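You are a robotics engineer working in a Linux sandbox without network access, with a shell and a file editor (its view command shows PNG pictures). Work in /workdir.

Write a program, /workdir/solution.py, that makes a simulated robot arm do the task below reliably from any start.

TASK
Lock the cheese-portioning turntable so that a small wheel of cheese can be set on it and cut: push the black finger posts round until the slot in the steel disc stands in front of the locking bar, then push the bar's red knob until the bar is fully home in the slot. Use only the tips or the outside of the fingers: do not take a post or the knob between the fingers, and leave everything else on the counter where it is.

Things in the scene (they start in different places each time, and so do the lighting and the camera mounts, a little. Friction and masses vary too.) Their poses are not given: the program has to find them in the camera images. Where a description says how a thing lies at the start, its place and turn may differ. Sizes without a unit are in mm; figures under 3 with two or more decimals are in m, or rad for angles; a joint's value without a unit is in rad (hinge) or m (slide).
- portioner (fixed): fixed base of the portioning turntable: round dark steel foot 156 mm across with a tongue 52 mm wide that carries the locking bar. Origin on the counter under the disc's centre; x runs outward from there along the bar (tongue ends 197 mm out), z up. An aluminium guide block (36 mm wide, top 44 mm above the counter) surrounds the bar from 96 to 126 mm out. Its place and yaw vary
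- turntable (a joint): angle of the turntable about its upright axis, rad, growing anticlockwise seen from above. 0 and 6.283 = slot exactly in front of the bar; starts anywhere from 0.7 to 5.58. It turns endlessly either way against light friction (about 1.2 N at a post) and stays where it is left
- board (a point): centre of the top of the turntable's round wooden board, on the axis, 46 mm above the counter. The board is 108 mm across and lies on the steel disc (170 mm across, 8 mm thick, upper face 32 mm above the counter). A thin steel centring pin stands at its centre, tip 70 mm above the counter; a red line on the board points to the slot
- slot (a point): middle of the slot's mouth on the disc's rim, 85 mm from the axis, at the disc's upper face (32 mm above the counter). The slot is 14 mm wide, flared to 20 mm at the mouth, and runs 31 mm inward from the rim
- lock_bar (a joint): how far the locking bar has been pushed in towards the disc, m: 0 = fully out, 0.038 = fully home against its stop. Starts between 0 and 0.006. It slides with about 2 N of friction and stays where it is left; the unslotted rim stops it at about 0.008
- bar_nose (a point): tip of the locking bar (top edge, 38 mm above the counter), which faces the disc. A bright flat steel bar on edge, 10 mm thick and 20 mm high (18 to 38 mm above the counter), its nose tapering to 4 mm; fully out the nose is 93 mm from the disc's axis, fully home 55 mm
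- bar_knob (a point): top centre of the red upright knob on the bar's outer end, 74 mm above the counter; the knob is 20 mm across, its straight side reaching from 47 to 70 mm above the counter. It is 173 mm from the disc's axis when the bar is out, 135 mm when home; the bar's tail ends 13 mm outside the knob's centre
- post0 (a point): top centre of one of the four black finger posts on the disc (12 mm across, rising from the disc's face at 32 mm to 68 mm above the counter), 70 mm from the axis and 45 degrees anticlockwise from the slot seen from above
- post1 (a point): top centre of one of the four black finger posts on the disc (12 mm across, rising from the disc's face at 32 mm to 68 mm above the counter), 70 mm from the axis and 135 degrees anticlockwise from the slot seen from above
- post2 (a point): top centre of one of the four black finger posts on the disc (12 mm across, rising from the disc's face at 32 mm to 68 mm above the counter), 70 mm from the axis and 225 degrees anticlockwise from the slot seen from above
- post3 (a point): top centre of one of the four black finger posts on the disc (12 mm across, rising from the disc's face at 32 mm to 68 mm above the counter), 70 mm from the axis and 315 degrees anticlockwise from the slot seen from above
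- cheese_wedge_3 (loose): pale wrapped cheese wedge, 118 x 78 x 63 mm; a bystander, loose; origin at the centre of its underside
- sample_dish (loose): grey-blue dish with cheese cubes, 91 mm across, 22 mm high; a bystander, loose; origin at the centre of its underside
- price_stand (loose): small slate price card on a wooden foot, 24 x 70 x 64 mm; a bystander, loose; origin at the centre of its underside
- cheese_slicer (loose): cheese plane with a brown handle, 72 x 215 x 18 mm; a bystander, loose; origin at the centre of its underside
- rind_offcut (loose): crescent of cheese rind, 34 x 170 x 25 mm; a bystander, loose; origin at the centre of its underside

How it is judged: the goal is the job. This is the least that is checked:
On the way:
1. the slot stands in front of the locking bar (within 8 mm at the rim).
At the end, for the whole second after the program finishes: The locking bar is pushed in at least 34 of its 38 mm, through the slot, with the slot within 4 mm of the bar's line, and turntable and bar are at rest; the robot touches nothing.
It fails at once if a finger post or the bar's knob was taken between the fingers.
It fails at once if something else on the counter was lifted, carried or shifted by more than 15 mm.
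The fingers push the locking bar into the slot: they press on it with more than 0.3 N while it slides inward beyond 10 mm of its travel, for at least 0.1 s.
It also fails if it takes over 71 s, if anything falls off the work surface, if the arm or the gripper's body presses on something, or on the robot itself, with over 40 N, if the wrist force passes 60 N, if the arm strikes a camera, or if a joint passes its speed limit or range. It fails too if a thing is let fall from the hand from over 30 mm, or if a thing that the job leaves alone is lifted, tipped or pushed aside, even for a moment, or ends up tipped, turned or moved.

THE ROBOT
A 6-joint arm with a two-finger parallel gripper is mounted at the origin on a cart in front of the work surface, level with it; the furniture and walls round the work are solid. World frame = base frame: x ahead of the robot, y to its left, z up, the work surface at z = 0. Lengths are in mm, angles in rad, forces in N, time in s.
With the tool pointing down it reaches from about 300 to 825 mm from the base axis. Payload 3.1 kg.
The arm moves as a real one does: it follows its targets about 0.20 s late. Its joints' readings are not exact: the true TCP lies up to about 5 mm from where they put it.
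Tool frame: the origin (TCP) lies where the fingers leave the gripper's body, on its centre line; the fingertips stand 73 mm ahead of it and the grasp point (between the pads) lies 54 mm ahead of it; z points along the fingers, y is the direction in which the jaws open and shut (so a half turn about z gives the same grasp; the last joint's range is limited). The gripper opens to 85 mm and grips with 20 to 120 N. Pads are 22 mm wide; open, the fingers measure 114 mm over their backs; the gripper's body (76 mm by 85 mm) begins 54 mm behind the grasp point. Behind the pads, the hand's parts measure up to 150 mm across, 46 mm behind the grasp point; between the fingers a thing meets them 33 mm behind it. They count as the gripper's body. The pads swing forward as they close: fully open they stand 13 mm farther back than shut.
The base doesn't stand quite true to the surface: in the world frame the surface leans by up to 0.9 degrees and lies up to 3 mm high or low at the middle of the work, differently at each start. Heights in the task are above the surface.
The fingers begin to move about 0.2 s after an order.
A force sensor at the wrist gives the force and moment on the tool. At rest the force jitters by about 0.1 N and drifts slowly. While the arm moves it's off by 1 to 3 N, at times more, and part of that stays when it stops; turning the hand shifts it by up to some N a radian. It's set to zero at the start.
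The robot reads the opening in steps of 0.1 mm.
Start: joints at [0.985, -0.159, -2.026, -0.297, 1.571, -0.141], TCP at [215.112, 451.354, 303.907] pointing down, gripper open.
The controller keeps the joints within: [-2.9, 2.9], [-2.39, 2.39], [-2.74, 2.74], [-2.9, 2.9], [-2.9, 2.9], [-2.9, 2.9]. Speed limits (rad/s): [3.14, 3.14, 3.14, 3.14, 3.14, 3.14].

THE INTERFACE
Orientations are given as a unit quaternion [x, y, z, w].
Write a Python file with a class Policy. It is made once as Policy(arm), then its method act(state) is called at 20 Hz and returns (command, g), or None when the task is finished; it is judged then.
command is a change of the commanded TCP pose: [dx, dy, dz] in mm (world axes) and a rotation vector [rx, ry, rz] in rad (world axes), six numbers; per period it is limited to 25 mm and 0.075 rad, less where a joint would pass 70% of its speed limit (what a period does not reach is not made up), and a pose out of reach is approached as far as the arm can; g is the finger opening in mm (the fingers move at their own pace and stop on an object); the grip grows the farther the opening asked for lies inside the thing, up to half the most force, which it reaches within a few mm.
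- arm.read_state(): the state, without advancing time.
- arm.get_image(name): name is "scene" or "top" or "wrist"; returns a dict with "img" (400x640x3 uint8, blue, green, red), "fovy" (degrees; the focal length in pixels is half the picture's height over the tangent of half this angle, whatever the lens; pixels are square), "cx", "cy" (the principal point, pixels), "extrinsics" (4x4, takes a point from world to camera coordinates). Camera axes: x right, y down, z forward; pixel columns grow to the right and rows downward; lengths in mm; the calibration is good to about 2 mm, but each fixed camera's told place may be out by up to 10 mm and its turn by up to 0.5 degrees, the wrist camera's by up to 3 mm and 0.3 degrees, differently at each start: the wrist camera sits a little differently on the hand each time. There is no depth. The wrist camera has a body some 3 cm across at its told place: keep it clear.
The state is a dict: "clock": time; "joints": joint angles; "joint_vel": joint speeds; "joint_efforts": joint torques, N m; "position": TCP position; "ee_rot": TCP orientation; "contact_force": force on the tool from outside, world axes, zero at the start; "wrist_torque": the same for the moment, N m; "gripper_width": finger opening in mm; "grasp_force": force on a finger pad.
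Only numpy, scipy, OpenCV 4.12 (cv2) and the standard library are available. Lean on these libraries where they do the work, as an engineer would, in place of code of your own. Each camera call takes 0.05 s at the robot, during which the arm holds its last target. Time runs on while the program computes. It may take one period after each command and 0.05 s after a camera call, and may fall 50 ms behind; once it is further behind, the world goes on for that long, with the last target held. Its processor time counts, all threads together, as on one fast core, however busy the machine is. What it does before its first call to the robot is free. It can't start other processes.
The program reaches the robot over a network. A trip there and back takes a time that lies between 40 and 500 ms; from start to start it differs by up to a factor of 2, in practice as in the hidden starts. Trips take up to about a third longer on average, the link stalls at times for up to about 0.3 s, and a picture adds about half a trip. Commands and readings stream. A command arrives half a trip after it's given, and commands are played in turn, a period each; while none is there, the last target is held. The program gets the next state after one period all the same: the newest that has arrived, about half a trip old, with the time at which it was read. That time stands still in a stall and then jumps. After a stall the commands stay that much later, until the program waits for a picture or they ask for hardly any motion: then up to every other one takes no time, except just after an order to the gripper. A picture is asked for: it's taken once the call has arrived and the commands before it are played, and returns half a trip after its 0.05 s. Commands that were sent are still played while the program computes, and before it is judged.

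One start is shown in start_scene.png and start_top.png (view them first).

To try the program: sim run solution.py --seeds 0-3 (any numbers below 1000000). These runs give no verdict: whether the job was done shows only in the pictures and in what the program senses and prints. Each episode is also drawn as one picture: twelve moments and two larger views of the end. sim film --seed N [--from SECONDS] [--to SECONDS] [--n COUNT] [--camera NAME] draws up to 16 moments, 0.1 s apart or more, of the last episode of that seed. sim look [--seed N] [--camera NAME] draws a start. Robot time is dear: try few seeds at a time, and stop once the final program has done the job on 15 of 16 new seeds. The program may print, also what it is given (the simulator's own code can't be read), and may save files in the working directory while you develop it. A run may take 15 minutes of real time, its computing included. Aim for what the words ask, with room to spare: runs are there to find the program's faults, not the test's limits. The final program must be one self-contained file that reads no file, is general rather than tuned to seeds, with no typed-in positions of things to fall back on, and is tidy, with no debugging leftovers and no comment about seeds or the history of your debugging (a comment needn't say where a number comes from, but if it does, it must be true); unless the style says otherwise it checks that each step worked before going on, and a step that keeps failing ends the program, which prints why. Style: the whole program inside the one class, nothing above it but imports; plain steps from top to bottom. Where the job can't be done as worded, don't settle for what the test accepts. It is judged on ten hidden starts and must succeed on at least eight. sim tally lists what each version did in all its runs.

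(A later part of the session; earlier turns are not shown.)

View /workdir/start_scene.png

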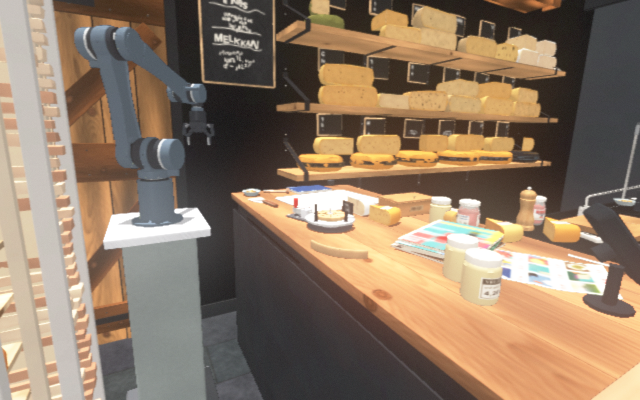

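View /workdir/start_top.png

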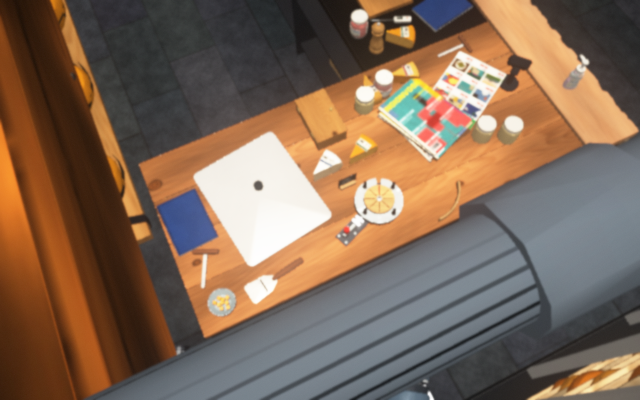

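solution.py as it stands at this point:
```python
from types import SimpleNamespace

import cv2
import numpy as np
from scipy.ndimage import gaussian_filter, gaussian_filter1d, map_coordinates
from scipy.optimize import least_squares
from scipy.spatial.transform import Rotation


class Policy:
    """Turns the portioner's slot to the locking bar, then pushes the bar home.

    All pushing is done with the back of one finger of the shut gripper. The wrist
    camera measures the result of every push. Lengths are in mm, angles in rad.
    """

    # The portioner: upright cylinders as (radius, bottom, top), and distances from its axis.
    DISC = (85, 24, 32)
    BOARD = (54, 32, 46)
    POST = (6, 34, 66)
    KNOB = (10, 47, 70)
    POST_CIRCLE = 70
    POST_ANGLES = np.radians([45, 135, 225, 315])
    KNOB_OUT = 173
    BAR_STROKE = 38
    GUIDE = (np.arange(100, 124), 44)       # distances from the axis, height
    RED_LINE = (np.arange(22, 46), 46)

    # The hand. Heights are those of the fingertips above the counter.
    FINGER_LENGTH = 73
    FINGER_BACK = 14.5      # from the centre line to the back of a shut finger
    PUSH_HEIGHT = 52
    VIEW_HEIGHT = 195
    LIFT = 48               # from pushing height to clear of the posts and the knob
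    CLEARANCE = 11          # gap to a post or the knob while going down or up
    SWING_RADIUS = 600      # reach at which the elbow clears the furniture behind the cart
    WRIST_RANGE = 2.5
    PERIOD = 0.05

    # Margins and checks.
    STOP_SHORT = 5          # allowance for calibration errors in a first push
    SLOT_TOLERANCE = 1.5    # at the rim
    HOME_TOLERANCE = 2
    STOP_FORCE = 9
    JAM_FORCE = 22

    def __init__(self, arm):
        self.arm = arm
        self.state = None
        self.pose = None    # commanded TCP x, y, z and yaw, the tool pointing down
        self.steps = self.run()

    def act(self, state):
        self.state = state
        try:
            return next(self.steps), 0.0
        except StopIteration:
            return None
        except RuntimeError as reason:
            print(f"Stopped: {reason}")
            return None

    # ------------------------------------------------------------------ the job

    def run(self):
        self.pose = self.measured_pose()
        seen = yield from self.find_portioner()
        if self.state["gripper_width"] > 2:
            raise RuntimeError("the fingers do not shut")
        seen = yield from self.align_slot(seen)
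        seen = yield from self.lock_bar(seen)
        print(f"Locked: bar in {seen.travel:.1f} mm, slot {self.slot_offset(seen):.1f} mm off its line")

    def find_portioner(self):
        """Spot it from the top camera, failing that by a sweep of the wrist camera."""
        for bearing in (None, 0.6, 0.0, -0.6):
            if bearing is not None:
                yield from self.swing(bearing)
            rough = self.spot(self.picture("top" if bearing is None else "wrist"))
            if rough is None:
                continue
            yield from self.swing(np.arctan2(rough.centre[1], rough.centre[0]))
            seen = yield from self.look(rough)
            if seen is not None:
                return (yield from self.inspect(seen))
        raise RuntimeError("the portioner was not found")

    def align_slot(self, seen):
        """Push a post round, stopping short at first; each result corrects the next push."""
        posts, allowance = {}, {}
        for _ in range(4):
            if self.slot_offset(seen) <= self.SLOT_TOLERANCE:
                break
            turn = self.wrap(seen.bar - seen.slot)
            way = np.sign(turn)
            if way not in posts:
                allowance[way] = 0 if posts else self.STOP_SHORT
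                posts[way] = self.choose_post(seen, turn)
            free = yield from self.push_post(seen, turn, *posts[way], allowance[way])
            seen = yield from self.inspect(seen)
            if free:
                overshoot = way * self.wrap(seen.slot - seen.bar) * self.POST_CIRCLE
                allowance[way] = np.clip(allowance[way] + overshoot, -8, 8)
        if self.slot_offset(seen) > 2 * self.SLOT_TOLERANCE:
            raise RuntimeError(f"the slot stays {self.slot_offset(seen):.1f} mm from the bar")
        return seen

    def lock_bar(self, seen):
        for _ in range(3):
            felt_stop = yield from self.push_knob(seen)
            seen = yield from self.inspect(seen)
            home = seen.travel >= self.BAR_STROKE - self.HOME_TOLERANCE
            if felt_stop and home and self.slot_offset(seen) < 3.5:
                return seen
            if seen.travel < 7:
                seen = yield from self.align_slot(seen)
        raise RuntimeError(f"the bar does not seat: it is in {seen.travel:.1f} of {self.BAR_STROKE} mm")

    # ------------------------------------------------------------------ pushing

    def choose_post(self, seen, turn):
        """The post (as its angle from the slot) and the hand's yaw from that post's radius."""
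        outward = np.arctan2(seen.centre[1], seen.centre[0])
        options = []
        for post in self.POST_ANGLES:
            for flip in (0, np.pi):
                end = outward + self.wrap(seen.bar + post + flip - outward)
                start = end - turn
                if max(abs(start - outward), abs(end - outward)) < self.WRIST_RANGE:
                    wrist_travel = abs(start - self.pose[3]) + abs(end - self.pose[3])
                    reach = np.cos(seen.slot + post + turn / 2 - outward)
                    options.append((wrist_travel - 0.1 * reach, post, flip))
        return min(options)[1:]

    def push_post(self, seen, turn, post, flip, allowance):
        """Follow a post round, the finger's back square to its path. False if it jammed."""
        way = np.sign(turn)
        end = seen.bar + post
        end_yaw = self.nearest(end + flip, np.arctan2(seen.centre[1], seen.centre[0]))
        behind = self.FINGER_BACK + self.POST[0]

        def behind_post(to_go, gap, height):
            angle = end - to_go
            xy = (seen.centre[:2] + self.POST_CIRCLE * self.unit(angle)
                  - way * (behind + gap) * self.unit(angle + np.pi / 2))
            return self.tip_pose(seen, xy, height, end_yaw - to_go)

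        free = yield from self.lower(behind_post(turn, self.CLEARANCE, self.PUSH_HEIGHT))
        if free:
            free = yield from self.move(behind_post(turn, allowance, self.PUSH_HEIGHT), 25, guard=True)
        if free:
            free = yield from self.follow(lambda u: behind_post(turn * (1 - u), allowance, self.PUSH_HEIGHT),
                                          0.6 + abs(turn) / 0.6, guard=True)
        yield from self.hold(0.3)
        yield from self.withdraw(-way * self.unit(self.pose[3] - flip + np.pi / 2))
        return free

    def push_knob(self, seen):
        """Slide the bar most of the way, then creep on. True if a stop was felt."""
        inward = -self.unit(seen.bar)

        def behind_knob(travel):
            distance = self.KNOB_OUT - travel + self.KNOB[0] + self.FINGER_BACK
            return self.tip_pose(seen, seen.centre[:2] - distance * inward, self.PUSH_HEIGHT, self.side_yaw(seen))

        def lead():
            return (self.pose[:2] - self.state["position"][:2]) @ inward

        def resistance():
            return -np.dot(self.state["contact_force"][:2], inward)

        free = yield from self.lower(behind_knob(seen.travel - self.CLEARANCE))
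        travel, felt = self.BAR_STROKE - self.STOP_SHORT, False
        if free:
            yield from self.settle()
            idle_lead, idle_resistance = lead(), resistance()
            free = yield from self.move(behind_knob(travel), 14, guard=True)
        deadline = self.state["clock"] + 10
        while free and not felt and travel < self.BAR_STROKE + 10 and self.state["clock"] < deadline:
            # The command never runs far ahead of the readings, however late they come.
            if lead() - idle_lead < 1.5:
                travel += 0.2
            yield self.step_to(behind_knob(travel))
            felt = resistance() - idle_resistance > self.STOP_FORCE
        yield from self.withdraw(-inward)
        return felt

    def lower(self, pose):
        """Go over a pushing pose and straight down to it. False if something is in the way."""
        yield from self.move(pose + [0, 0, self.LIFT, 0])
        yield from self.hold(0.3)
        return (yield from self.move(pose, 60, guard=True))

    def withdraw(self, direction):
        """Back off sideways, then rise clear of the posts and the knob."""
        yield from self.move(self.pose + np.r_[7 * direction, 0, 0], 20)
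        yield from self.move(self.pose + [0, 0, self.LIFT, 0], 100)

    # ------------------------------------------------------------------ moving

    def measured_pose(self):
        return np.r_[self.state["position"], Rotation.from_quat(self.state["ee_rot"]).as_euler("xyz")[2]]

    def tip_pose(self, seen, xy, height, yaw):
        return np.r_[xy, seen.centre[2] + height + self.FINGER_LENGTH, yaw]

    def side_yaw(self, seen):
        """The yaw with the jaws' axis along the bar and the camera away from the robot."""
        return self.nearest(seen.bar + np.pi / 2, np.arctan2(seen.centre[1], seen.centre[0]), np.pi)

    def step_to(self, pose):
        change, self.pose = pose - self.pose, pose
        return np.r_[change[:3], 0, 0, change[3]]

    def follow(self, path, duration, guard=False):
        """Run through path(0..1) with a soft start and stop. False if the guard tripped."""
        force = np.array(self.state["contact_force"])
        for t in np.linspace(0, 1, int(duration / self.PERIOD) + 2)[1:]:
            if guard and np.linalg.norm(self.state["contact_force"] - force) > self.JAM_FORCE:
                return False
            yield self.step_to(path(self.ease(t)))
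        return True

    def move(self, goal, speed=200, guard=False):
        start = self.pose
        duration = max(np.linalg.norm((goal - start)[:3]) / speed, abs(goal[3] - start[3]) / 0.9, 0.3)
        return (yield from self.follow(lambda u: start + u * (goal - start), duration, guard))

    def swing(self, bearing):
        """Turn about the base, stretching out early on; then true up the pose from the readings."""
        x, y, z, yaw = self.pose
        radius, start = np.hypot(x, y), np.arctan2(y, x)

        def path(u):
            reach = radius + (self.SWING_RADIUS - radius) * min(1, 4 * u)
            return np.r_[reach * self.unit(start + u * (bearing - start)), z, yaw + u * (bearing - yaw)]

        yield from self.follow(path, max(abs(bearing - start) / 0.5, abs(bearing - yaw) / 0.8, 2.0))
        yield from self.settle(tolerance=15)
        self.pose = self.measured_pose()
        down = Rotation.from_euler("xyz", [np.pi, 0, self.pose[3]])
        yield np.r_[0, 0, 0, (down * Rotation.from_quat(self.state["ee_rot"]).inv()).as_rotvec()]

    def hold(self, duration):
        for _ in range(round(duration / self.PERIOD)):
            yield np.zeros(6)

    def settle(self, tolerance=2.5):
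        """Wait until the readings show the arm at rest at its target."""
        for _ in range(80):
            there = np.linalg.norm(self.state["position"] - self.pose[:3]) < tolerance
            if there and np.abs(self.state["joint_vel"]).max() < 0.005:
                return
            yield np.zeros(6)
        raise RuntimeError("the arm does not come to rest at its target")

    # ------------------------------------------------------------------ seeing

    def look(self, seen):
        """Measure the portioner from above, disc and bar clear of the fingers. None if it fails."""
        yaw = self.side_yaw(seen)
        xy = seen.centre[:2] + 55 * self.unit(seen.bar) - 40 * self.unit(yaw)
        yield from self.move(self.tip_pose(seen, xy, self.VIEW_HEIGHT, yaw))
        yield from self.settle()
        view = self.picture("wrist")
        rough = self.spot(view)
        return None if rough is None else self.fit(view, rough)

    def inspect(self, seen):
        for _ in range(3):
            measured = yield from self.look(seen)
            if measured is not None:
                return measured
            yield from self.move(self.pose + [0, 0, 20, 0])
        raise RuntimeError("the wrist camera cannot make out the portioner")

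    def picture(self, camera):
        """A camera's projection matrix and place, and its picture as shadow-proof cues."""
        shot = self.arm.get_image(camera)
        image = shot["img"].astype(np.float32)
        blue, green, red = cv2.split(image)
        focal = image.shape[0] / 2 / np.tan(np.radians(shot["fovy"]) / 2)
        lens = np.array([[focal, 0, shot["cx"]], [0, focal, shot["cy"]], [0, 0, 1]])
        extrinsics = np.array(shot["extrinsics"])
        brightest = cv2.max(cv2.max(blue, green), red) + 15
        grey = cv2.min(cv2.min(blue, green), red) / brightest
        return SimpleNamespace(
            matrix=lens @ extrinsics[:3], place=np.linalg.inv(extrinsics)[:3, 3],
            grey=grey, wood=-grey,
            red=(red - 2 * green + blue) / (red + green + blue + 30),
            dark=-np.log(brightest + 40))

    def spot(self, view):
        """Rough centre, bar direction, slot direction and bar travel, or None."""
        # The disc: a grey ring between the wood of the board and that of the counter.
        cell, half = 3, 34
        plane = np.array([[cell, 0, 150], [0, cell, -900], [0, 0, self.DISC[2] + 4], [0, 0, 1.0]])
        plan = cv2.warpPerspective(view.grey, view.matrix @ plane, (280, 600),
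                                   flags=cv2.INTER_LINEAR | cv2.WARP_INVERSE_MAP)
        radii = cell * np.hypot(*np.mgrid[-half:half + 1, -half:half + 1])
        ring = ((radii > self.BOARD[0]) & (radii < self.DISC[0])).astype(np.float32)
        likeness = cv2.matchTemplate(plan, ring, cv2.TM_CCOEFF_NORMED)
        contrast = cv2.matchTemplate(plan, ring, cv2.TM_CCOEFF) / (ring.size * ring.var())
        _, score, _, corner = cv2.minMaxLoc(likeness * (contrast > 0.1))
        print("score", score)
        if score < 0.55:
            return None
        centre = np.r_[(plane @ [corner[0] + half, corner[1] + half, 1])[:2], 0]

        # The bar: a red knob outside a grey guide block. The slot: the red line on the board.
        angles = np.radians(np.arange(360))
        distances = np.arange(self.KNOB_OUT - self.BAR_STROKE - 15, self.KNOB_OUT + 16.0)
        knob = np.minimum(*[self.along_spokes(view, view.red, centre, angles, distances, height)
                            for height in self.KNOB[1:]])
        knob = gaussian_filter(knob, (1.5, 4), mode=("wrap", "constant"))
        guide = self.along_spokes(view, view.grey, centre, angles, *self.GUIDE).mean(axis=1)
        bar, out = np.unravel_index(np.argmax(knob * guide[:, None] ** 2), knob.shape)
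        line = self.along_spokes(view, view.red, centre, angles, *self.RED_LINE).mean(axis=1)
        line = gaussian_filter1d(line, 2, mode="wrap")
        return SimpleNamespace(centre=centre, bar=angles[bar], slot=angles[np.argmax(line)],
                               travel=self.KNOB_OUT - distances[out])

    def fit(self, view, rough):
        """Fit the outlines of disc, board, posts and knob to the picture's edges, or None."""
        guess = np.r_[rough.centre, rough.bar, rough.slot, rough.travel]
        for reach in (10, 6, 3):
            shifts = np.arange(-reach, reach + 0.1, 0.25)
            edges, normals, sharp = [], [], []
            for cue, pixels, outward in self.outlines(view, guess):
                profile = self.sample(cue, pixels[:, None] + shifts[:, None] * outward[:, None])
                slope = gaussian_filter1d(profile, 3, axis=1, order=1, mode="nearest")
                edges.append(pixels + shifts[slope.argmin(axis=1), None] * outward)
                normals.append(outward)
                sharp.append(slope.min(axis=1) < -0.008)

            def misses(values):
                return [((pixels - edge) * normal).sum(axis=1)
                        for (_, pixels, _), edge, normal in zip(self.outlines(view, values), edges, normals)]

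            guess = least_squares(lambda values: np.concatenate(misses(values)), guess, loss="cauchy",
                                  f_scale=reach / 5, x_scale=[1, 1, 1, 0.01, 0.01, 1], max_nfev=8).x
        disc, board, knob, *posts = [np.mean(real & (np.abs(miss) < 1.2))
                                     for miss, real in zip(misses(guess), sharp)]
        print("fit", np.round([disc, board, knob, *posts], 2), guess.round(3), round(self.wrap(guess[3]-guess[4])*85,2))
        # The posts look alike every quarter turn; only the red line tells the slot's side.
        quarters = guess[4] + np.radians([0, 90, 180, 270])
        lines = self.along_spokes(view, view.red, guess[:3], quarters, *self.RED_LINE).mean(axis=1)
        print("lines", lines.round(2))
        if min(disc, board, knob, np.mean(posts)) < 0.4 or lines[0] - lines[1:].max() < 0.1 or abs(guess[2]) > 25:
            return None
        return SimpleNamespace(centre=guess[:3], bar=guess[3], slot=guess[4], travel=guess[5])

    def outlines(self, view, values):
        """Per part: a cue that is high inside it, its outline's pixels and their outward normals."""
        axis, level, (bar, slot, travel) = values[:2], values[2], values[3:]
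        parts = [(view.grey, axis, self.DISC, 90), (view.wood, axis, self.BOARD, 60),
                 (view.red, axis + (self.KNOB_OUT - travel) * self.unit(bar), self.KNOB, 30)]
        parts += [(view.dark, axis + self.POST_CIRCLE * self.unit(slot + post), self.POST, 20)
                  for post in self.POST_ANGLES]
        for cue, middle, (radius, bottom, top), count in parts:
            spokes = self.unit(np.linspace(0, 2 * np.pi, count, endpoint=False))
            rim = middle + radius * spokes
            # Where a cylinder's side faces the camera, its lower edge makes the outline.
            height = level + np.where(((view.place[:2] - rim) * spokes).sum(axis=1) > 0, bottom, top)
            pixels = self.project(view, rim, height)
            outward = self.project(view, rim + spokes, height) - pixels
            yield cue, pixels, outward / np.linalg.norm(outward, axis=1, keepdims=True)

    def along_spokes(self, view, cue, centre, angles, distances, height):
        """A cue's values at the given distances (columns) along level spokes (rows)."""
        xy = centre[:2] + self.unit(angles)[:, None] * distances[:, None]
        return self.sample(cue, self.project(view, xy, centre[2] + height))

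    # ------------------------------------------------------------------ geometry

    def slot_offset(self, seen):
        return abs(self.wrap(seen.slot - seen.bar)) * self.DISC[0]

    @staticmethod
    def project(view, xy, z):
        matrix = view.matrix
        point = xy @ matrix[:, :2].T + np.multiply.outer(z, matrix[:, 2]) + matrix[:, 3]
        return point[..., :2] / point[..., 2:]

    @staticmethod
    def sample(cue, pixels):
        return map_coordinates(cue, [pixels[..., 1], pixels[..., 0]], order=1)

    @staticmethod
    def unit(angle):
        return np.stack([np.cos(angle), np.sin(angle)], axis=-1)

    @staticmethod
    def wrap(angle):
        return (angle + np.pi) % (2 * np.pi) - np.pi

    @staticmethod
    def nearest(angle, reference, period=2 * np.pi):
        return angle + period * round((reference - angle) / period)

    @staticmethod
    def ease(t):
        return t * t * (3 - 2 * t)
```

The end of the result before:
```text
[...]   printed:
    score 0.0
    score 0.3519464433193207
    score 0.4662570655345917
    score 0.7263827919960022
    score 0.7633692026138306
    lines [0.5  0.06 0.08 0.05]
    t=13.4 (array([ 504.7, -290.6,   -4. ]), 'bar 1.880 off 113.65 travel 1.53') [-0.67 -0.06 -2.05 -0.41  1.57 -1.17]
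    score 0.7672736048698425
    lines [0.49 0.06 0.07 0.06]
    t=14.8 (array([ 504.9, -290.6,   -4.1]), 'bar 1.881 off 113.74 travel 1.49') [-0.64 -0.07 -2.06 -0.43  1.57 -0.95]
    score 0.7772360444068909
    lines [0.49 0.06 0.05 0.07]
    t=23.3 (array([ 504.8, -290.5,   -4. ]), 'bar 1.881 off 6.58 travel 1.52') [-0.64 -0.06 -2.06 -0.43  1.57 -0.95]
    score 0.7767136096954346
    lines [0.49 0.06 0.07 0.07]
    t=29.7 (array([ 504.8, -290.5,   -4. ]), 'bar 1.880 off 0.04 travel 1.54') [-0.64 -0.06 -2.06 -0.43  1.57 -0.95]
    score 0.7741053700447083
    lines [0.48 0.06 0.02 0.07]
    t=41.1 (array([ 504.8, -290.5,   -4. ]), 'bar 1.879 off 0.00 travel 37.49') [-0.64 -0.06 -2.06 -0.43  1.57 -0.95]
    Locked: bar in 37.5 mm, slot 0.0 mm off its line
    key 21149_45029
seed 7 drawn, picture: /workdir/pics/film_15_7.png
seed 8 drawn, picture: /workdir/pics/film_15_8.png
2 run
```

```bash
cd /workdir; python3 - <<'E'
import re
s=open('solution.py').read()
def rep(a,b):
    global s
    assert a in s,a
    s=s.replace(a,b)
s=re.sub(r'        print\("(score|fit|lines)".*\n','',s)
rep("def spot(self, view):","def spot(self, view, least_score):");rep("score < 0.55","score < least_score")
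rep('else "wrist"))','else "wrist"), 0.55)');rep("self.spot(view)","self.spot(view, 0.4)")
rep('''        return next(self.steps), 0.0''','''        return next(self.steps), 0.0''')
rep("        self.pose = self.measured_pose()\n        seen","        self.pose = self.measured_pose()\n        seen")
rep("    def lock_bar(self, seen):\n",'    def lock_bar(self, seen):\n        """Push the knob until the stop is felt and the bar is seen to be home."""\n')
rep("""            if seen.travel < 7:
""","""            if seen.travel < 7:     # the nose is still clear of the rim
""")
rep("reach at which the elbow clears the furniture behind the cart","stretched out, so that the elbow clears what stands behind the cart")
open('solution.py','w').write(s)
E
cat solution.py; sim run solution.py --seeds 100-115 | grep -v -e drawn -e printed:
```

```text
from types import SimpleNamespace

import cv2
import numpy as np
from scipy.ndimage import gaussian_filter, gaussian_filter1d, map_coordinates
from scipy.optimize import least_squares
from scipy.spatial.transform import Rotation


class Policy:
    """Turns the portioner's slot to the locking bar, then pushes the bar home.

    All pushing is done with the back of one finger of the shut gripper. The wrist
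    camera measures the result of every push. Lengths are in mm, angles in rad.
    """

    # The portioner: upright cylinders as (radius, bottom, top), and distances from its axis.
    DISC = (85, 24, 32)
    BOARD = (54, 32, 46)
    POST = (6, 34, 66)
    KNOB = (10, 47, 70)
    POST_CIRCLE = 70
    POST_ANGLES = np.radians([45, 135, 225, 315])
    KNOB_OUT = 173
    BAR_STROKE = 38
    GUIDE = (np.arange(100, 124), 44)       # distances from the axis, height
    RED_LINE = (np.arange(22, 46), 46)

    # The hand. Heights are those of the fingertips above the counter.
    FINGER_LENGTH = 73
    FINGER_BACK = 14.5      # from the centre line to the back of a shut finger
    PUSH_HEIGHT = 52
    VIEW_HEIGHT = 195
    LIFT = 48               # from pushing height to clear of the posts and the knob
    CLEARANCE = 11          # gap to a post or the knob while going down or up
    SWING_RADIUS = 600      # stretched out, so that the elbow clears what stands behind the cart
    WRIST_RANGE = 2.5
    PERIOD = 0.05

    # Margins and checks.
    STOP_SHORT = 5          # allowance for calibration errors in a first push
    SLOT_TOLERANCE = 1.5    # at the rim
    HOME_TOLERANCE = 2
    STOP_FORCE = 9
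    JAM_FORCE = 22

    def __init__(self, arm):
        self.arm = arm
        self.state = None
        self.pose = None    # commanded TCP x, y, z and yaw, the tool pointing down
        self.steps = self.run()

    def act(self, state):
        self.state = state
        try:
            return next(self.steps), 0.0
        except StopIteration:
            return None
        except RuntimeError as reason:
            print(f"Stopped: {reason}")
            return None

    # ------------------------------------------------------------------ the job

    def run(self):
        self.pose = self.measured_pose()
        seen = yield from self.find_portioner()
        if self.state["gripper_width"] > 2:
            raise RuntimeError("the fingers do not shut")
        seen = yield from self.align_slot(seen)
        seen = yield from self.lock_bar(seen)
        print(f"Locked: bar in {seen.travel:.1f} mm, slot {self.slot_offset(seen):.1f} mm off its line")

    def find_portioner(self):
        """Spot it from the top camera, failing that by a sweep of the wrist camera."""
        for bearing in (None, 0.6, 0.0, -0.6):
            if bearing is not None:
                yield from self.swing(bearing)
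            rough = self.spot(self.picture("top" if bearing is None else "wrist"), 0.55)
            if rough is None:
                continue
            yield from self.swing(np.arctan2(rough.centre[1], rough.centre[0]))
            seen = yield from self.look(rough)
            if seen is not None:
                return (yield from self.inspect(seen))
        raise RuntimeError("the portioner was not found")

    def align_slot(self, seen):
        """Push a post round, stopping short at first; each result corrects the next push."""
        posts, allowance = {}, {}
        for _ in range(4):
            if self.slot_offset(seen) <= self.SLOT_TOLERANCE:
                break
            turn = self.wrap(seen.bar - seen.slot)
            way = np.sign(turn)
            if way not in posts:
                allowance[way] = 0 if posts else self.STOP_SHORT
                posts[way] = self.choose_post(seen, turn)
            free = yield from self.push_post(seen, turn, *posts[way], allowance[way])
            seen = yield from self.inspect(seen)
            if free:
                overshoot = way * self.wrap(seen.slot - seen.bar) * self.POST_CIRCLE
                allowance[way] = np.clip(allowance[way] + overshoot, -8, 8)
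        if self.slot_offset(seen) > 2 * self.SLOT_TOLERANCE:
            raise RuntimeError(f"the slot stays {self.slot_offset(seen):.1f} mm from the bar")
        return seen

    def lock_bar(self, seen):
        """Push the knob until the stop is felt and the bar is seen to be home."""
        for _ in range(3):
            felt_stop = yield from self.push_knob(seen)
            seen = yield from self.inspect(seen)
            home = seen.travel >= self.BAR_STROKE - self.HOME_TOLERANCE
            if felt_stop and home and self.slot_offset(seen) < 3.5:
                return seen
            if seen.travel < 7:     # the nose is still clear of the rim
                seen = yield from self.align_slot(seen)
        raise RuntimeError(f"the bar does not seat: it is in {seen.travel:.1f} of {self.BAR_STROKE} mm")

    # ------------------------------------------------------------------ pushing

    def choose_post(self, seen, turn):
        """The post (as its angle from the slot) and the hand's yaw from that post's radius."""
        outward = np.arctan2(seen.centre[1], seen.centre[0])
        options = []
        for post in self.POST_ANGLES:
            for flip in (0, np.pi):
                end = outward + self.wrap(seen.bar + post + flip - outward)
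                start = end - turn
                if max(abs(start - outward), abs(end - outward)) < self.WRIST_RANGE:
                    wrist_travel = abs(start - self.pose[3]) + abs(end - self.pose[3])
                    reach = np.cos(seen.slot + post + turn / 2 - outward)
                    options.append((wrist_travel - 0.1 * reach, post, flip))
        return min(options)[1:]

    def push_post(self, seen, turn, post, flip, allowance):
        """Follow a post round, the finger's back square to its path. False if it jammed."""
        way = np.sign(turn)
        end = seen.bar + post
        end_yaw = self.nearest(end + flip, np.arctan2(seen.centre[1], seen.centre[0]))
        behind = self.FINGER_BACK + self.POST[0]

        def behind_post(to_go, gap, height):
            angle = end - to_go
            xy = (seen.centre[:2] + self.POST_CIRCLE * self.unit(angle)
                  - way * (behind + gap) * self.unit(angle + np.pi / 2))
            return self.tip_pose(seen, xy, height, end_yaw - to_go)

        free = yield from self.lower(behind_post(turn, self.CLEARANCE, self.PUSH_HEIGHT))
        if free:
            free = yield from self.move(behind_post(turn, allowance, self.PUSH_HEIGHT), 25, guard=True)
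        if free:
            free = yield from self.follow(lambda u: behind_post(turn * (1 - u), allowance, self.PUSH_HEIGHT),
                                          0.6 + abs(turn) / 0.6, guard=True)
        yield from self.hold(0.3)
        yield from self.withdraw(-way * self.unit(self.pose[3] - flip + np.pi / 2))
        return free

    def push_knob(self, seen):
        """Slide the bar most of the way, then creep on. True if a stop was felt."""
        inward = -self.unit(seen.bar)

        def behind_knob(travel):
            distance = self.KNOB_OUT - travel + self.KNOB[0] + self.FINGER_BACK
            return self.tip_pose(seen, seen.centre[:2] - distance * inward, self.PUSH_HEIGHT, self.side_yaw(seen))

        def lead():
            return (self.pose[:2] - self.state["position"][:2]) @ inward

        def resistance():
            return -np.dot(self.state["contact_force"][:2], inward)

        free = yield from self.lower(behind_knob(seen.travel - self.CLEARANCE))
        travel, felt = self.BAR_STROKE - self.STOP_SHORT, False
        if free:
            yield from self.settle()
            idle_lead, idle_resistance = lead(), resistance()
            free = yield from self.move(behind_knob(travel), 14, guard=True)
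        deadline = self.state["clock"] + 10
        while free and not felt and travel < self.BAR_STROKE + 10 and self.state["clock"] < deadline:
            # The command never runs far ahead of the readings, however late they come.
            if lead() - idle_lead < 1.5:
                travel += 0.2
            yield self.step_to(behind_knob(travel))
            felt = resistance() - idle_resistance > self.STOP_FORCE
        yield from self.withdraw(-inward)
        return felt

    def lower(self, pose):
        """Go over a pushing pose and straight down to it. False if something is in the way."""
        yield from self.move(pose + [0, 0, self.LIFT, 0])
        yield from self.hold(0.3)
        return (yield from self.move(pose, 60, guard=True))

    def withdraw(self, direction):
        """Back off sideways, then rise clear of the posts and the knob."""
        yield from self.move(self.pose + np.r_[7 * direction, 0, 0], 20)
        yield from self.move(self.pose + [0, 0, self.LIFT, 0], 100)

    # ------------------------------------------------------------------ moving

    def measured_pose(self):
        return np.r_[self.state["position"], Rotation.from_quat(self.state["ee_rot"]).as_euler("xyz")[2]]

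    def tip_pose(self, seen, xy, height, yaw):
        return np.r_[xy, seen.centre[2] + height + self.FINGER_LENGTH, yaw]

    def side_yaw(self, seen):
        """The yaw with the jaws' axis along the bar and the camera away from the robot."""
        return self.nearest(seen.bar + np.pi / 2, np.arctan2(seen.centre[1], seen.centre[0]), np.pi)

    def step_to(self, pose):
        change, self.pose = pose - self.pose, pose
        return np.r_[change[:3], 0, 0, change[3]]

    def follow(self, path, duration, guard=False):
        """Run through path(0..1) with a soft start and stop. False if the guard tripped."""
        force = np.array(self.state["contact_force"])
        for t in np.linspace(0, 1, int(duration / self.PERIOD) + 2)[1:]:
            if guard and np.linalg.norm(self.state["contact_force"] - force) > self.JAM_FORCE:
                return False
            yield self.step_to(path(self.ease(t)))
        return True

    def move(self, goal, speed=200, guard=False):
        start = self.pose
        duration = max(np.linalg.norm((goal - start)[:3]) / speed, abs(goal[3] - start[3]) / 0.9, 0.3)
        return (yield from self.follow(lambda u: start + u * (goal - start), duration, guard))

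    def swing(self, bearing):
        """Turn about the base, stretching out early on; then true up the pose from the readings."""
        x, y, z, yaw = self.pose
        radius, start = np.hypot(x, y), np.arctan2(y, x)

        def path(u):
            reach = radius + (self.SWING_RADIUS - radius) * min(1, 4 * u)
            return np.r_[reach * self.unit(start + u * (bearing - start)), z, yaw + u * (bearing - yaw)]

        yield from self.follow(path, max(abs(bearing - start) / 0.5, abs(bearing - yaw) / 0.8, 2.0))
        yield from self.settle(tolerance=15)
        self.pose = self.measured_pose()
        down = Rotation.from_euler("xyz", [np.pi, 0, self.pose[3]])
        yield np.r_[0, 0, 0, (down * Rotation.from_quat(self.state["ee_rot"]).inv()).as_rotvec()]

    def hold(self, duration):
        for _ in range(round(duration / self.PERIOD)):
            yield np.zeros(6)

    def settle(self, tolerance=2.5):
        """Wait until the readings show the arm at rest at its target."""
        for _ in range(80):
            there = np.linalg.norm(self.state["position"] - self.pose[:3]) < tolerance
            if there and np.abs(self.state["joint_vel"]).max() < 0.005:
                return
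            yield np.zeros(6)
        raise RuntimeError("the arm does not come to rest at its target")

    # ------------------------------------------------------------------ seeing

    def look(self, seen):
        """Measure the portioner from above, disc and bar clear of the fingers. None if it fails."""
        yaw = self.side_yaw(seen)
        xy = seen.centre[:2] + 55 * self.unit(seen.bar) - 40 * self.unit(yaw)
        yield from self.move(self.tip_pose(seen, xy, self.VIEW_HEIGHT, yaw))
        yield from self.settle()
        view = self.picture("wrist")
        rough = self.spot(view, 0.4)
        return None if rough is None else self.fit(view, rough)

    def inspect(self, seen):
        for _ in range(3):
            measured = yield from self.look(seen)
            if measured is not None:
                return measured
            yield from self.move(self.pose + [0, 0, 20, 0])
        raise RuntimeError("the wrist camera cannot make out the portioner")

    def picture(self, camera):
        """A camera's projection matrix and place, and its picture as shadow-proof cues."""
        shot = self.arm.get_image(camera)
        image = shot["img"].astype(np.float32)
        blue, green, red = cv2.split(image)
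        focal = image.shape[0] / 2 / np.tan(np.radians(shot["fovy"]) / 2)
        lens = np.array([[focal, 0, shot["cx"]], [0, focal, shot["cy"]], [0, 0, 1]])
        extrinsics = np.array(shot["extrinsics"])
        brightest = cv2.max(cv2.max(blue, green), red) + 15
        grey = cv2.min(cv2.min(blue, green), red) / brightest
        return SimpleNamespace(
            matrix=lens @ extrinsics[:3], place=np.linalg.inv(extrinsics)[:3, 3],
            grey=grey, wood=-grey,
            red=(red - 2 * green + blue) / (red + green + blue + 30),
            dark=-np.log(brightest + 40))

    def spot(self, view, least_score):
        """Rough centre, bar direction, slot direction and bar travel, or None."""
        # The disc: a grey ring between the wood of the board and that of the counter.
        cell, half = 3, 34
        plane = np.array([[cell, 0, 150], [0, cell, -900], [0, 0, self.DISC[2] + 4], [0, 0, 1.0]])
        plan = cv2.warpPerspective(view.grey, view.matrix @ plane, (280, 600),
                                   flags=cv2.INTER_LINEAR | cv2.WARP_INVERSE_MAP)
        radii = cell * np.hypot(*np.mgrid[-half:half + 1, -half:half + 1])
        ring = ((radii > self.BOARD[0]) & (radii < self.DISC[0])).astype(np.float32)
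        likeness = cv2.matchTemplate(plan, ring, cv2.TM_CCOEFF_NORMED)
        contrast = cv2.matchTemplate(plan, ring, cv2.TM_CCOEFF) / (ring.size * ring.var())
        _, score, _, corner = cv2.minMaxLoc(likeness * (contrast > 0.1))
        if score < least_score:
            return None
        centre = np.r_[(plane @ [corner[0] + half, corner[1] + half, 1])[:2], 0]

        # The bar: a red knob outside a grey guide block. The slot: the red line on the board.
        angles = np.radians(np.arange(360))
        distances = np.arange(self.KNOB_OUT - self.BAR_STROKE - 15, self.KNOB_OUT + 16.0)
        knob = np.minimum(*[self.along_spokes(view, view.red, centre, angles, distances, height)
                            for height in self.KNOB[1:]])
        knob = gaussian_filter(knob, (1.5, 4), mode=("wrap", "constant"))
        guide = self.along_spokes(view, view.grey, centre, angles, *self.GUIDE).mean(axis=1)
        bar, out = np.unravel_index(np.argmax(knob * guide[:, None] ** 2), knob.shape)
        line = self.along_spokes(view, view.red, centre, angles, *self.RED_LINE).mean(axis=1)
        line = gaussian_filter1d(line, 2, mode="wrap")
        return SimpleNamespace(centre=centre, bar=angles[bar], slot=angles[np.argmax(line)],
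                               travel=self.KNOB_OUT - distances[out])

    def fit(self, view, rough):
        """Fit the outlines of disc, board, posts and knob to the picture's edges, or None."""
        guess = np.r_[rough.centre, rough.bar, rough.slot, rough.travel]
        for reach in (10, 6, 3):
            shifts = np.arange(-reach, reach + 0.1, 0.25)
            edges, normals, sharp = [], [], []
            for cue, pixels, outward in self.outlines(view, guess):
                profile = self.sample(cue, pixels[:, None] + shifts[:, None] * outward[:, None])
                slope = gaussian_filter1d(profile, 3, axis=1, order=1, mode="nearest")
                edges.append(pixels + shifts[slope.argmin(axis=1), None] * outward)
                normals.append(outward)
                sharp.append(slope.min(axis=1) < -0.008)

            def misses(values):
                return [((pixels - edge) * normal).sum(axis=1)
                        for (_, pixels, _), edge, normal in zip(self.outlines(view, values), edges, normals)]

            guess = least_squares(lambda values: np.concatenate(misses(values)), guess, loss="cauchy",
                                  f_scale=reach / 5, x_scale=[1, 1, 1, 0.01, 0.01, 1], max_nfev=8).x
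        disc, board, knob, *posts = [np.mean(real & (np.abs(miss) < 1.2))
                                     for miss, real in zip(misses(guess), sharp)]
        # The posts look alike every quarter turn; only the red line tells the slot's side.
        quarters = guess[4] + np.radians([0, 90, 180, 270])
        lines = self.along_spokes(view, view.red, guess[:3], quarters, *self.RED_LINE).mean(axis=1)
        if min(disc, board, knob, np.mean(posts)) < 0.4 or lines[0] - lines[1:].max() < 0.1 or abs(guess[2]) > 25:
            return None
        return SimpleNamespace(centre=guess[:3], bar=guess[3], slot=guess[4], travel=guess[5])

    def outlines(self, view, values):
        """Per part: a cue that is high inside it, its outline's pixels and their outward normals."""
        axis, level, (bar, slot, travel) = values[:2], values[2], values[3:]
        parts = [(view.grey, axis, self.DISC, 90), (view.wood, axis, self.BOARD, 60),
                 (view.red, axis + (self.KNOB_OUT - travel) * self.unit(bar), self.KNOB, 30)]
        parts += [(view.dark, axis + self.POST_CIRCLE * self.unit(slot + post), self.POST, 20)
                  for post in self.POST_ANGLES]
        for cue, middle, (radius, bottom, top), count in parts:
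            spokes = self.unit(np.linspace(0, 2 * np.pi, count, endpoint=False))
            rim = middle + radius * spokes
            # Where a cylinder's side faces the camera, its lower edge makes the outline.
            height = level + np.where(((view.place[:2] - rim) * spokes).sum(axis=1) > 0, bottom, top)
            pixels = self.project(view, rim, height)
            outward = self.project(view, rim + spokes, height) - pixels
            yield cue, pixels, outward / np.linalg.norm(outward, axis=1, keepdims=True)

    def along_spokes(self, view, cue, centre, angles, distances, height):
        """A cue's values at the given distances (columns) along level spokes (rows)."""
        xy = centre[:2] + self.unit(angles)[:, None] * distances[:, None]
        return self.sample(cue, self.project(view, xy, centre[2] + height))

    # ------------------------------------------------------------------ geometry

    def slot_offset(self, seen):
        return abs(self.wrap(seen.slot - seen.bar)) * self.DISC[0]

    @staticmethod
    def project(view, xy, z):
        matrix = view.matrix
        point = xy @ matrix[:, :2].T + np.multiply.outer(z, matrix[:, 2]) + matrix[:, 3]
        return point[..., :2] / point[..., 2:]

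    @staticmethod
    def sample(cue, pixels):
        return map_coordinates(cue, [pixels[..., 1], pixels[..., 0]], order=1)

    @staticmethod
    def unit(angle):
        return np.stack([np.cos(angle), np.sin(angle)], axis=-1)

    @staticmethod
    def wrap(angle):
        return (angle + np.pi) % (2 * np.pi) - np.pi

    @staticmethod
    def nearest(angle, reference, period=2 * np.pi):
        return angle + period * round((reference - angle) / period)

    @staticmethod
    def ease(t):
        return t * t * (3 - 2 * t)
seed 100: ran (33.39 s)
  peaks (forces smoothed over 0.04 s; joint_speed as a share of its limit): {'wrist_N': 14.93, 'joint_speed': 0.42}
    Locked: bar in 37.5 mm, slot 0.1 mm off its line
seed 101: ran (37.68 s)
  peaks (forces smoothed over 0.04 s; joint_speed as a share of its limit): {'wrist_N': 13.38, 'joint_speed': 0.38}
    Locked: bar in 37.6 mm, slot 0.0 mm off its line
seed 102: ran (35.43 s)
  peaks (forces smoothed over 0.04 s; joint_speed as a share of its limit): {'wrist_N': 11.23, 'joint_speed': 0.35}
    Locked: bar in 37.3 mm, slot 0.7 mm off its line
seed 103: ran (34.08 s, 0.06 s of it while the program computed)
  peaks (forces smoothed over 0.04 s; joint_speed as a share of its limit): {'wrist_N': 17.69, 'joint_speed': 0.4}
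    Locked: bar in 37.5 mm, slot 0.1 mm off its line
seed 104: ran (37.69 s)
  peaks (forces smoothed over 0.04 s; joint_speed as a share of its limit): {'wrist_N': 12.49, 'joint_speed': 0.38}
    Locked: bar in 37.3 mm, slot 0.0 mm off its line
seed 105: ran (39.9 s)
  peaks (forces smoothed over 0.04 s; joint_speed as a share of its limit): {'wrist_N': 15.43, 'joint_speed': 0.4}
    Locked: bar in 37.3 mm, slot 0.1 mm off its line
seed 106: ran (34.15 s)
  peaks (forces smoothed over 0.04 s; joint_speed as a share of its limit): {'wrist_N': 12.83, 'joint_speed': 0.37}
    Locked: bar in 37.1 mm, slot 0.0 mm off its line
seed 107: ran (42.13 s)
  peaks (forces smoothed over 0.04 s; joint_speed as a share of its limit): {'wrist_N': 19.2, 'joint_speed': 0.4}
    Locked: bar in 37.5 mm, slot 0.2 mm off its line
seed 108: ran (35.96 s)
  peaks (forces smoothed over 0.04 s; joint_speed as a share of its limit): {'wrist_N': 13.45, 'joint_speed': 0.41}
    Locked: bar in 37.2 mm, slot 0.1 mm off its line
seed 109: ran (36.84 s)
  peaks (forces smoothed over 0.04 s; joint_speed as a share of its limit): {'wrist_N': 13.16, 'joint_speed': 0.38}
    Locked: bar in 37.9 mm, slot 0.3 mm off its line
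seed 110: ran (35.71 s)
  peaks (forces smoothed over 0.04 s; joint_speed as a share of its limit): {'wrist_N': 11.64, 'joint_speed': 0.4}
    Locked: bar in 37.3 mm, slot 0.0 mm off its line
seed 111: ran (34.82 s)
  peaks (forces smoothed over 0.04 s; joint_speed as a share of its limit): {'wrist_N': 13.78, 'joint_speed': 0.39}
    Locked: bar in 37.6 mm, slot 0.1 mm off its line
seed 112: ran (37.62 s)
  peaks (forces smoothed over 0.04 s; joint_speed as a share of its limit): {'wrist_N': 19.67, 'joint_speed': 0.4}
    Locked: bar in 37.5 mm, slot 0.5 mm off its line
seed 113: ran (41.33 s)
  peaks (forces smoothed over 0.04 s; joint_speed as a share of its limit): {'wrist_N': 14.59, 'joint_speed': 0.4}
    Locked: bar in 37.5 mm, slot 0.2 mm off its line
seed 114: ran (37.08 s)
  peaks (forces smoothed over 0.04 s; joint_speed as a share of its limit): {'wrist_N': 14.22, 'joint_speed': 0.39}
    Locked: bar in 37.7 mm, slot 0.1 mm off its line
seed 115: ran (33.37 s)
  peaks (forces smoothed over 0.04 s; joint_speed as a share of its limit): {'wrist_N': 14.81, 'joint_speed': 0.41}
    Locked: bar in 37.4 mm, slot 0.4 mm off its line
16 run
```

```bash
cd /workdir; python3 -c "
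import cv2,glob,numpy as np
F=[sorted(glob.glob(f'pics/film_*_{s}.png'))[-1] for s in range(100,116)]
I=[cv2.imread(f) for f in F]
W=[i[675:975,60:540] for i in I]
cv2.imwrite('m.png',np.vstack([np.hstack(W[k:k+4]) for k in range(0,16,4)]))"; sim tally; sim film --seed 112 --from 8 --to 36 --n 16 --camera wrist
```

View /workdir/m.png

```text
version 1, probe.py: 1 runs, on seeds 0; peak wrist force 0 N, highest fall 0 mm, largest shift of a thing to be left alone 0 mm
version 2, probe.py: 3 runs, on seeds 0-2; peak wrist force 4 N, highest fall 0 mm, largest shift of a thing to be left alone 0 mm
version 3, probe.py: 1 runs, on seeds 0; peak wrist force 2 N, highest fall 0 mm, largest shift of a thing to be left alone 0 mm
version 4, dev.py: 1 runs, on seeds 0; peak wrist force 1 N, highest fall 0 mm, largest shift of a thing to be left alone 0 mm
version 5, dev.py: 1 runs, on seeds 0; peak wrist force 12 N, highest fall 0 mm, largest shift of a thing to be left alone 0 mm
version 6, dev.py: 6 runs, on seeds 1-6; peak wrist force 17 N, highest fall 0 mm, largest shift of a thing to be left alone 0 mm
version 7, dev_blind.py: 2 runs, on seeds 7-8; peak wrist force 13 N, highest fall 0 mm, largest shift of a thing to be left alone 0 mm
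version 8, solution.py as it stands: 16 runs, on seeds 100-115; peak wrist force 20 N, highest fall 0 mm, largest shift of a thing to be left alone 0 mm
picture: /workdir/pics/part_0_112.png
```

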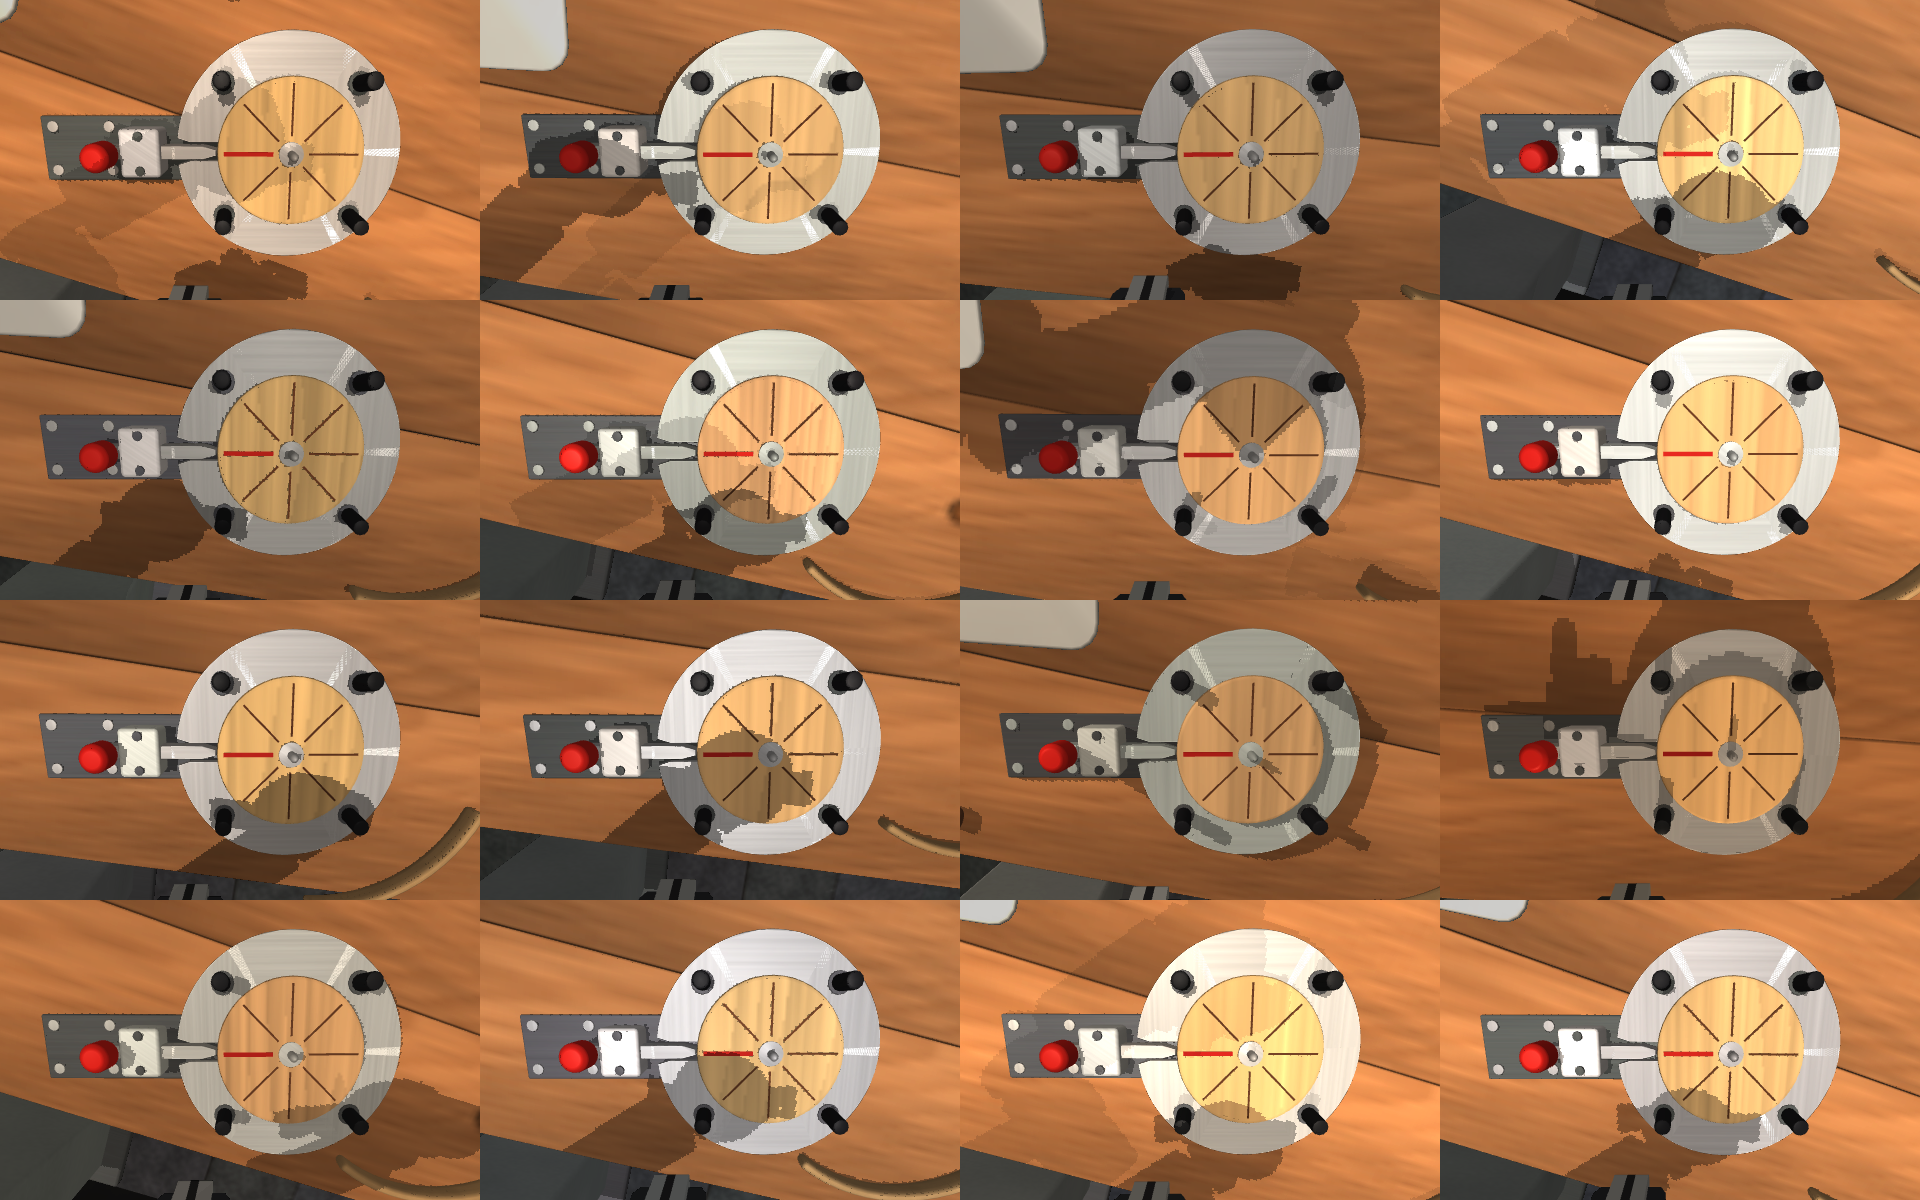

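View /workdir/pics/part_0_112.png

```bash
cd /workdir; rm -rf probe.py dev.py dev_blind.py mkdev.py off.py t1.py tr.py m.png data __pycache__; ls
```

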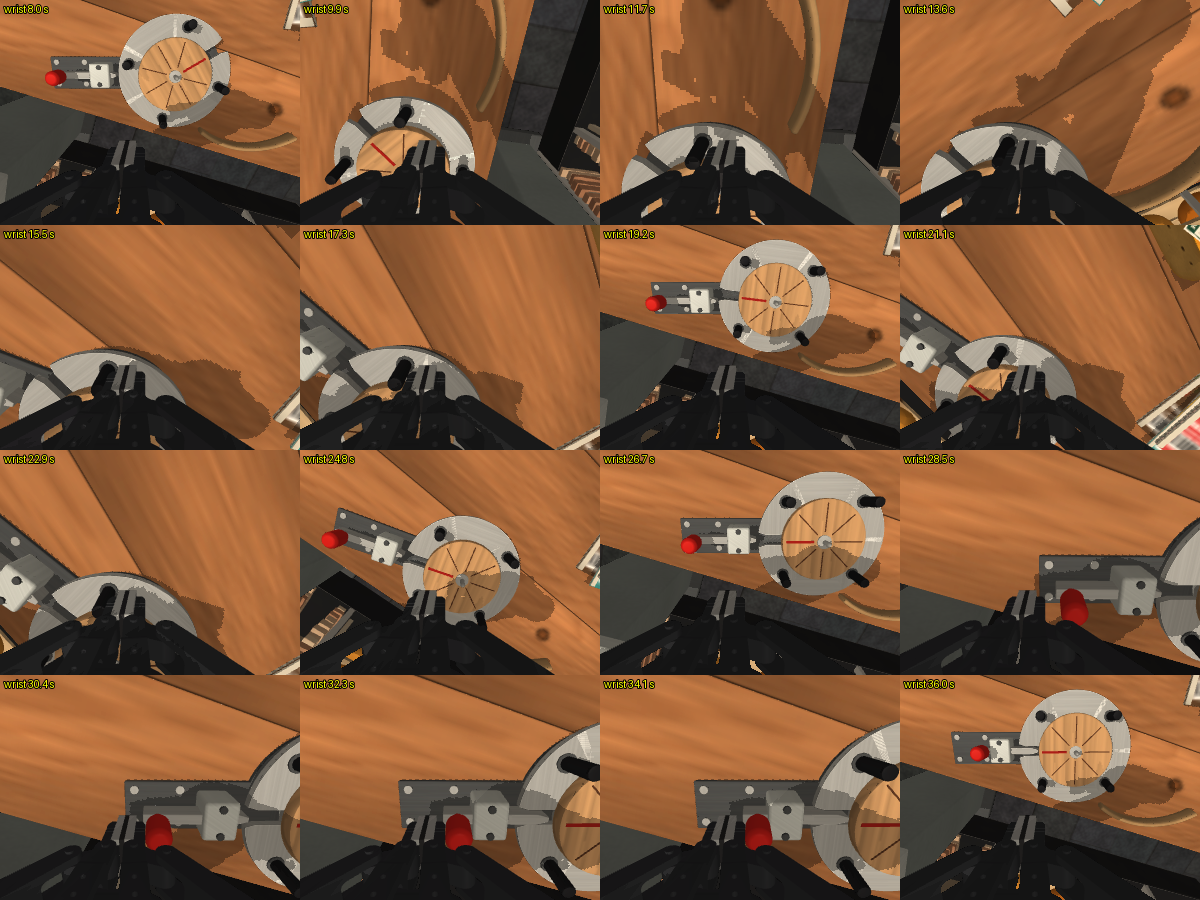

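```text
pics
solution.py
start_scene.png
start_top.png
```

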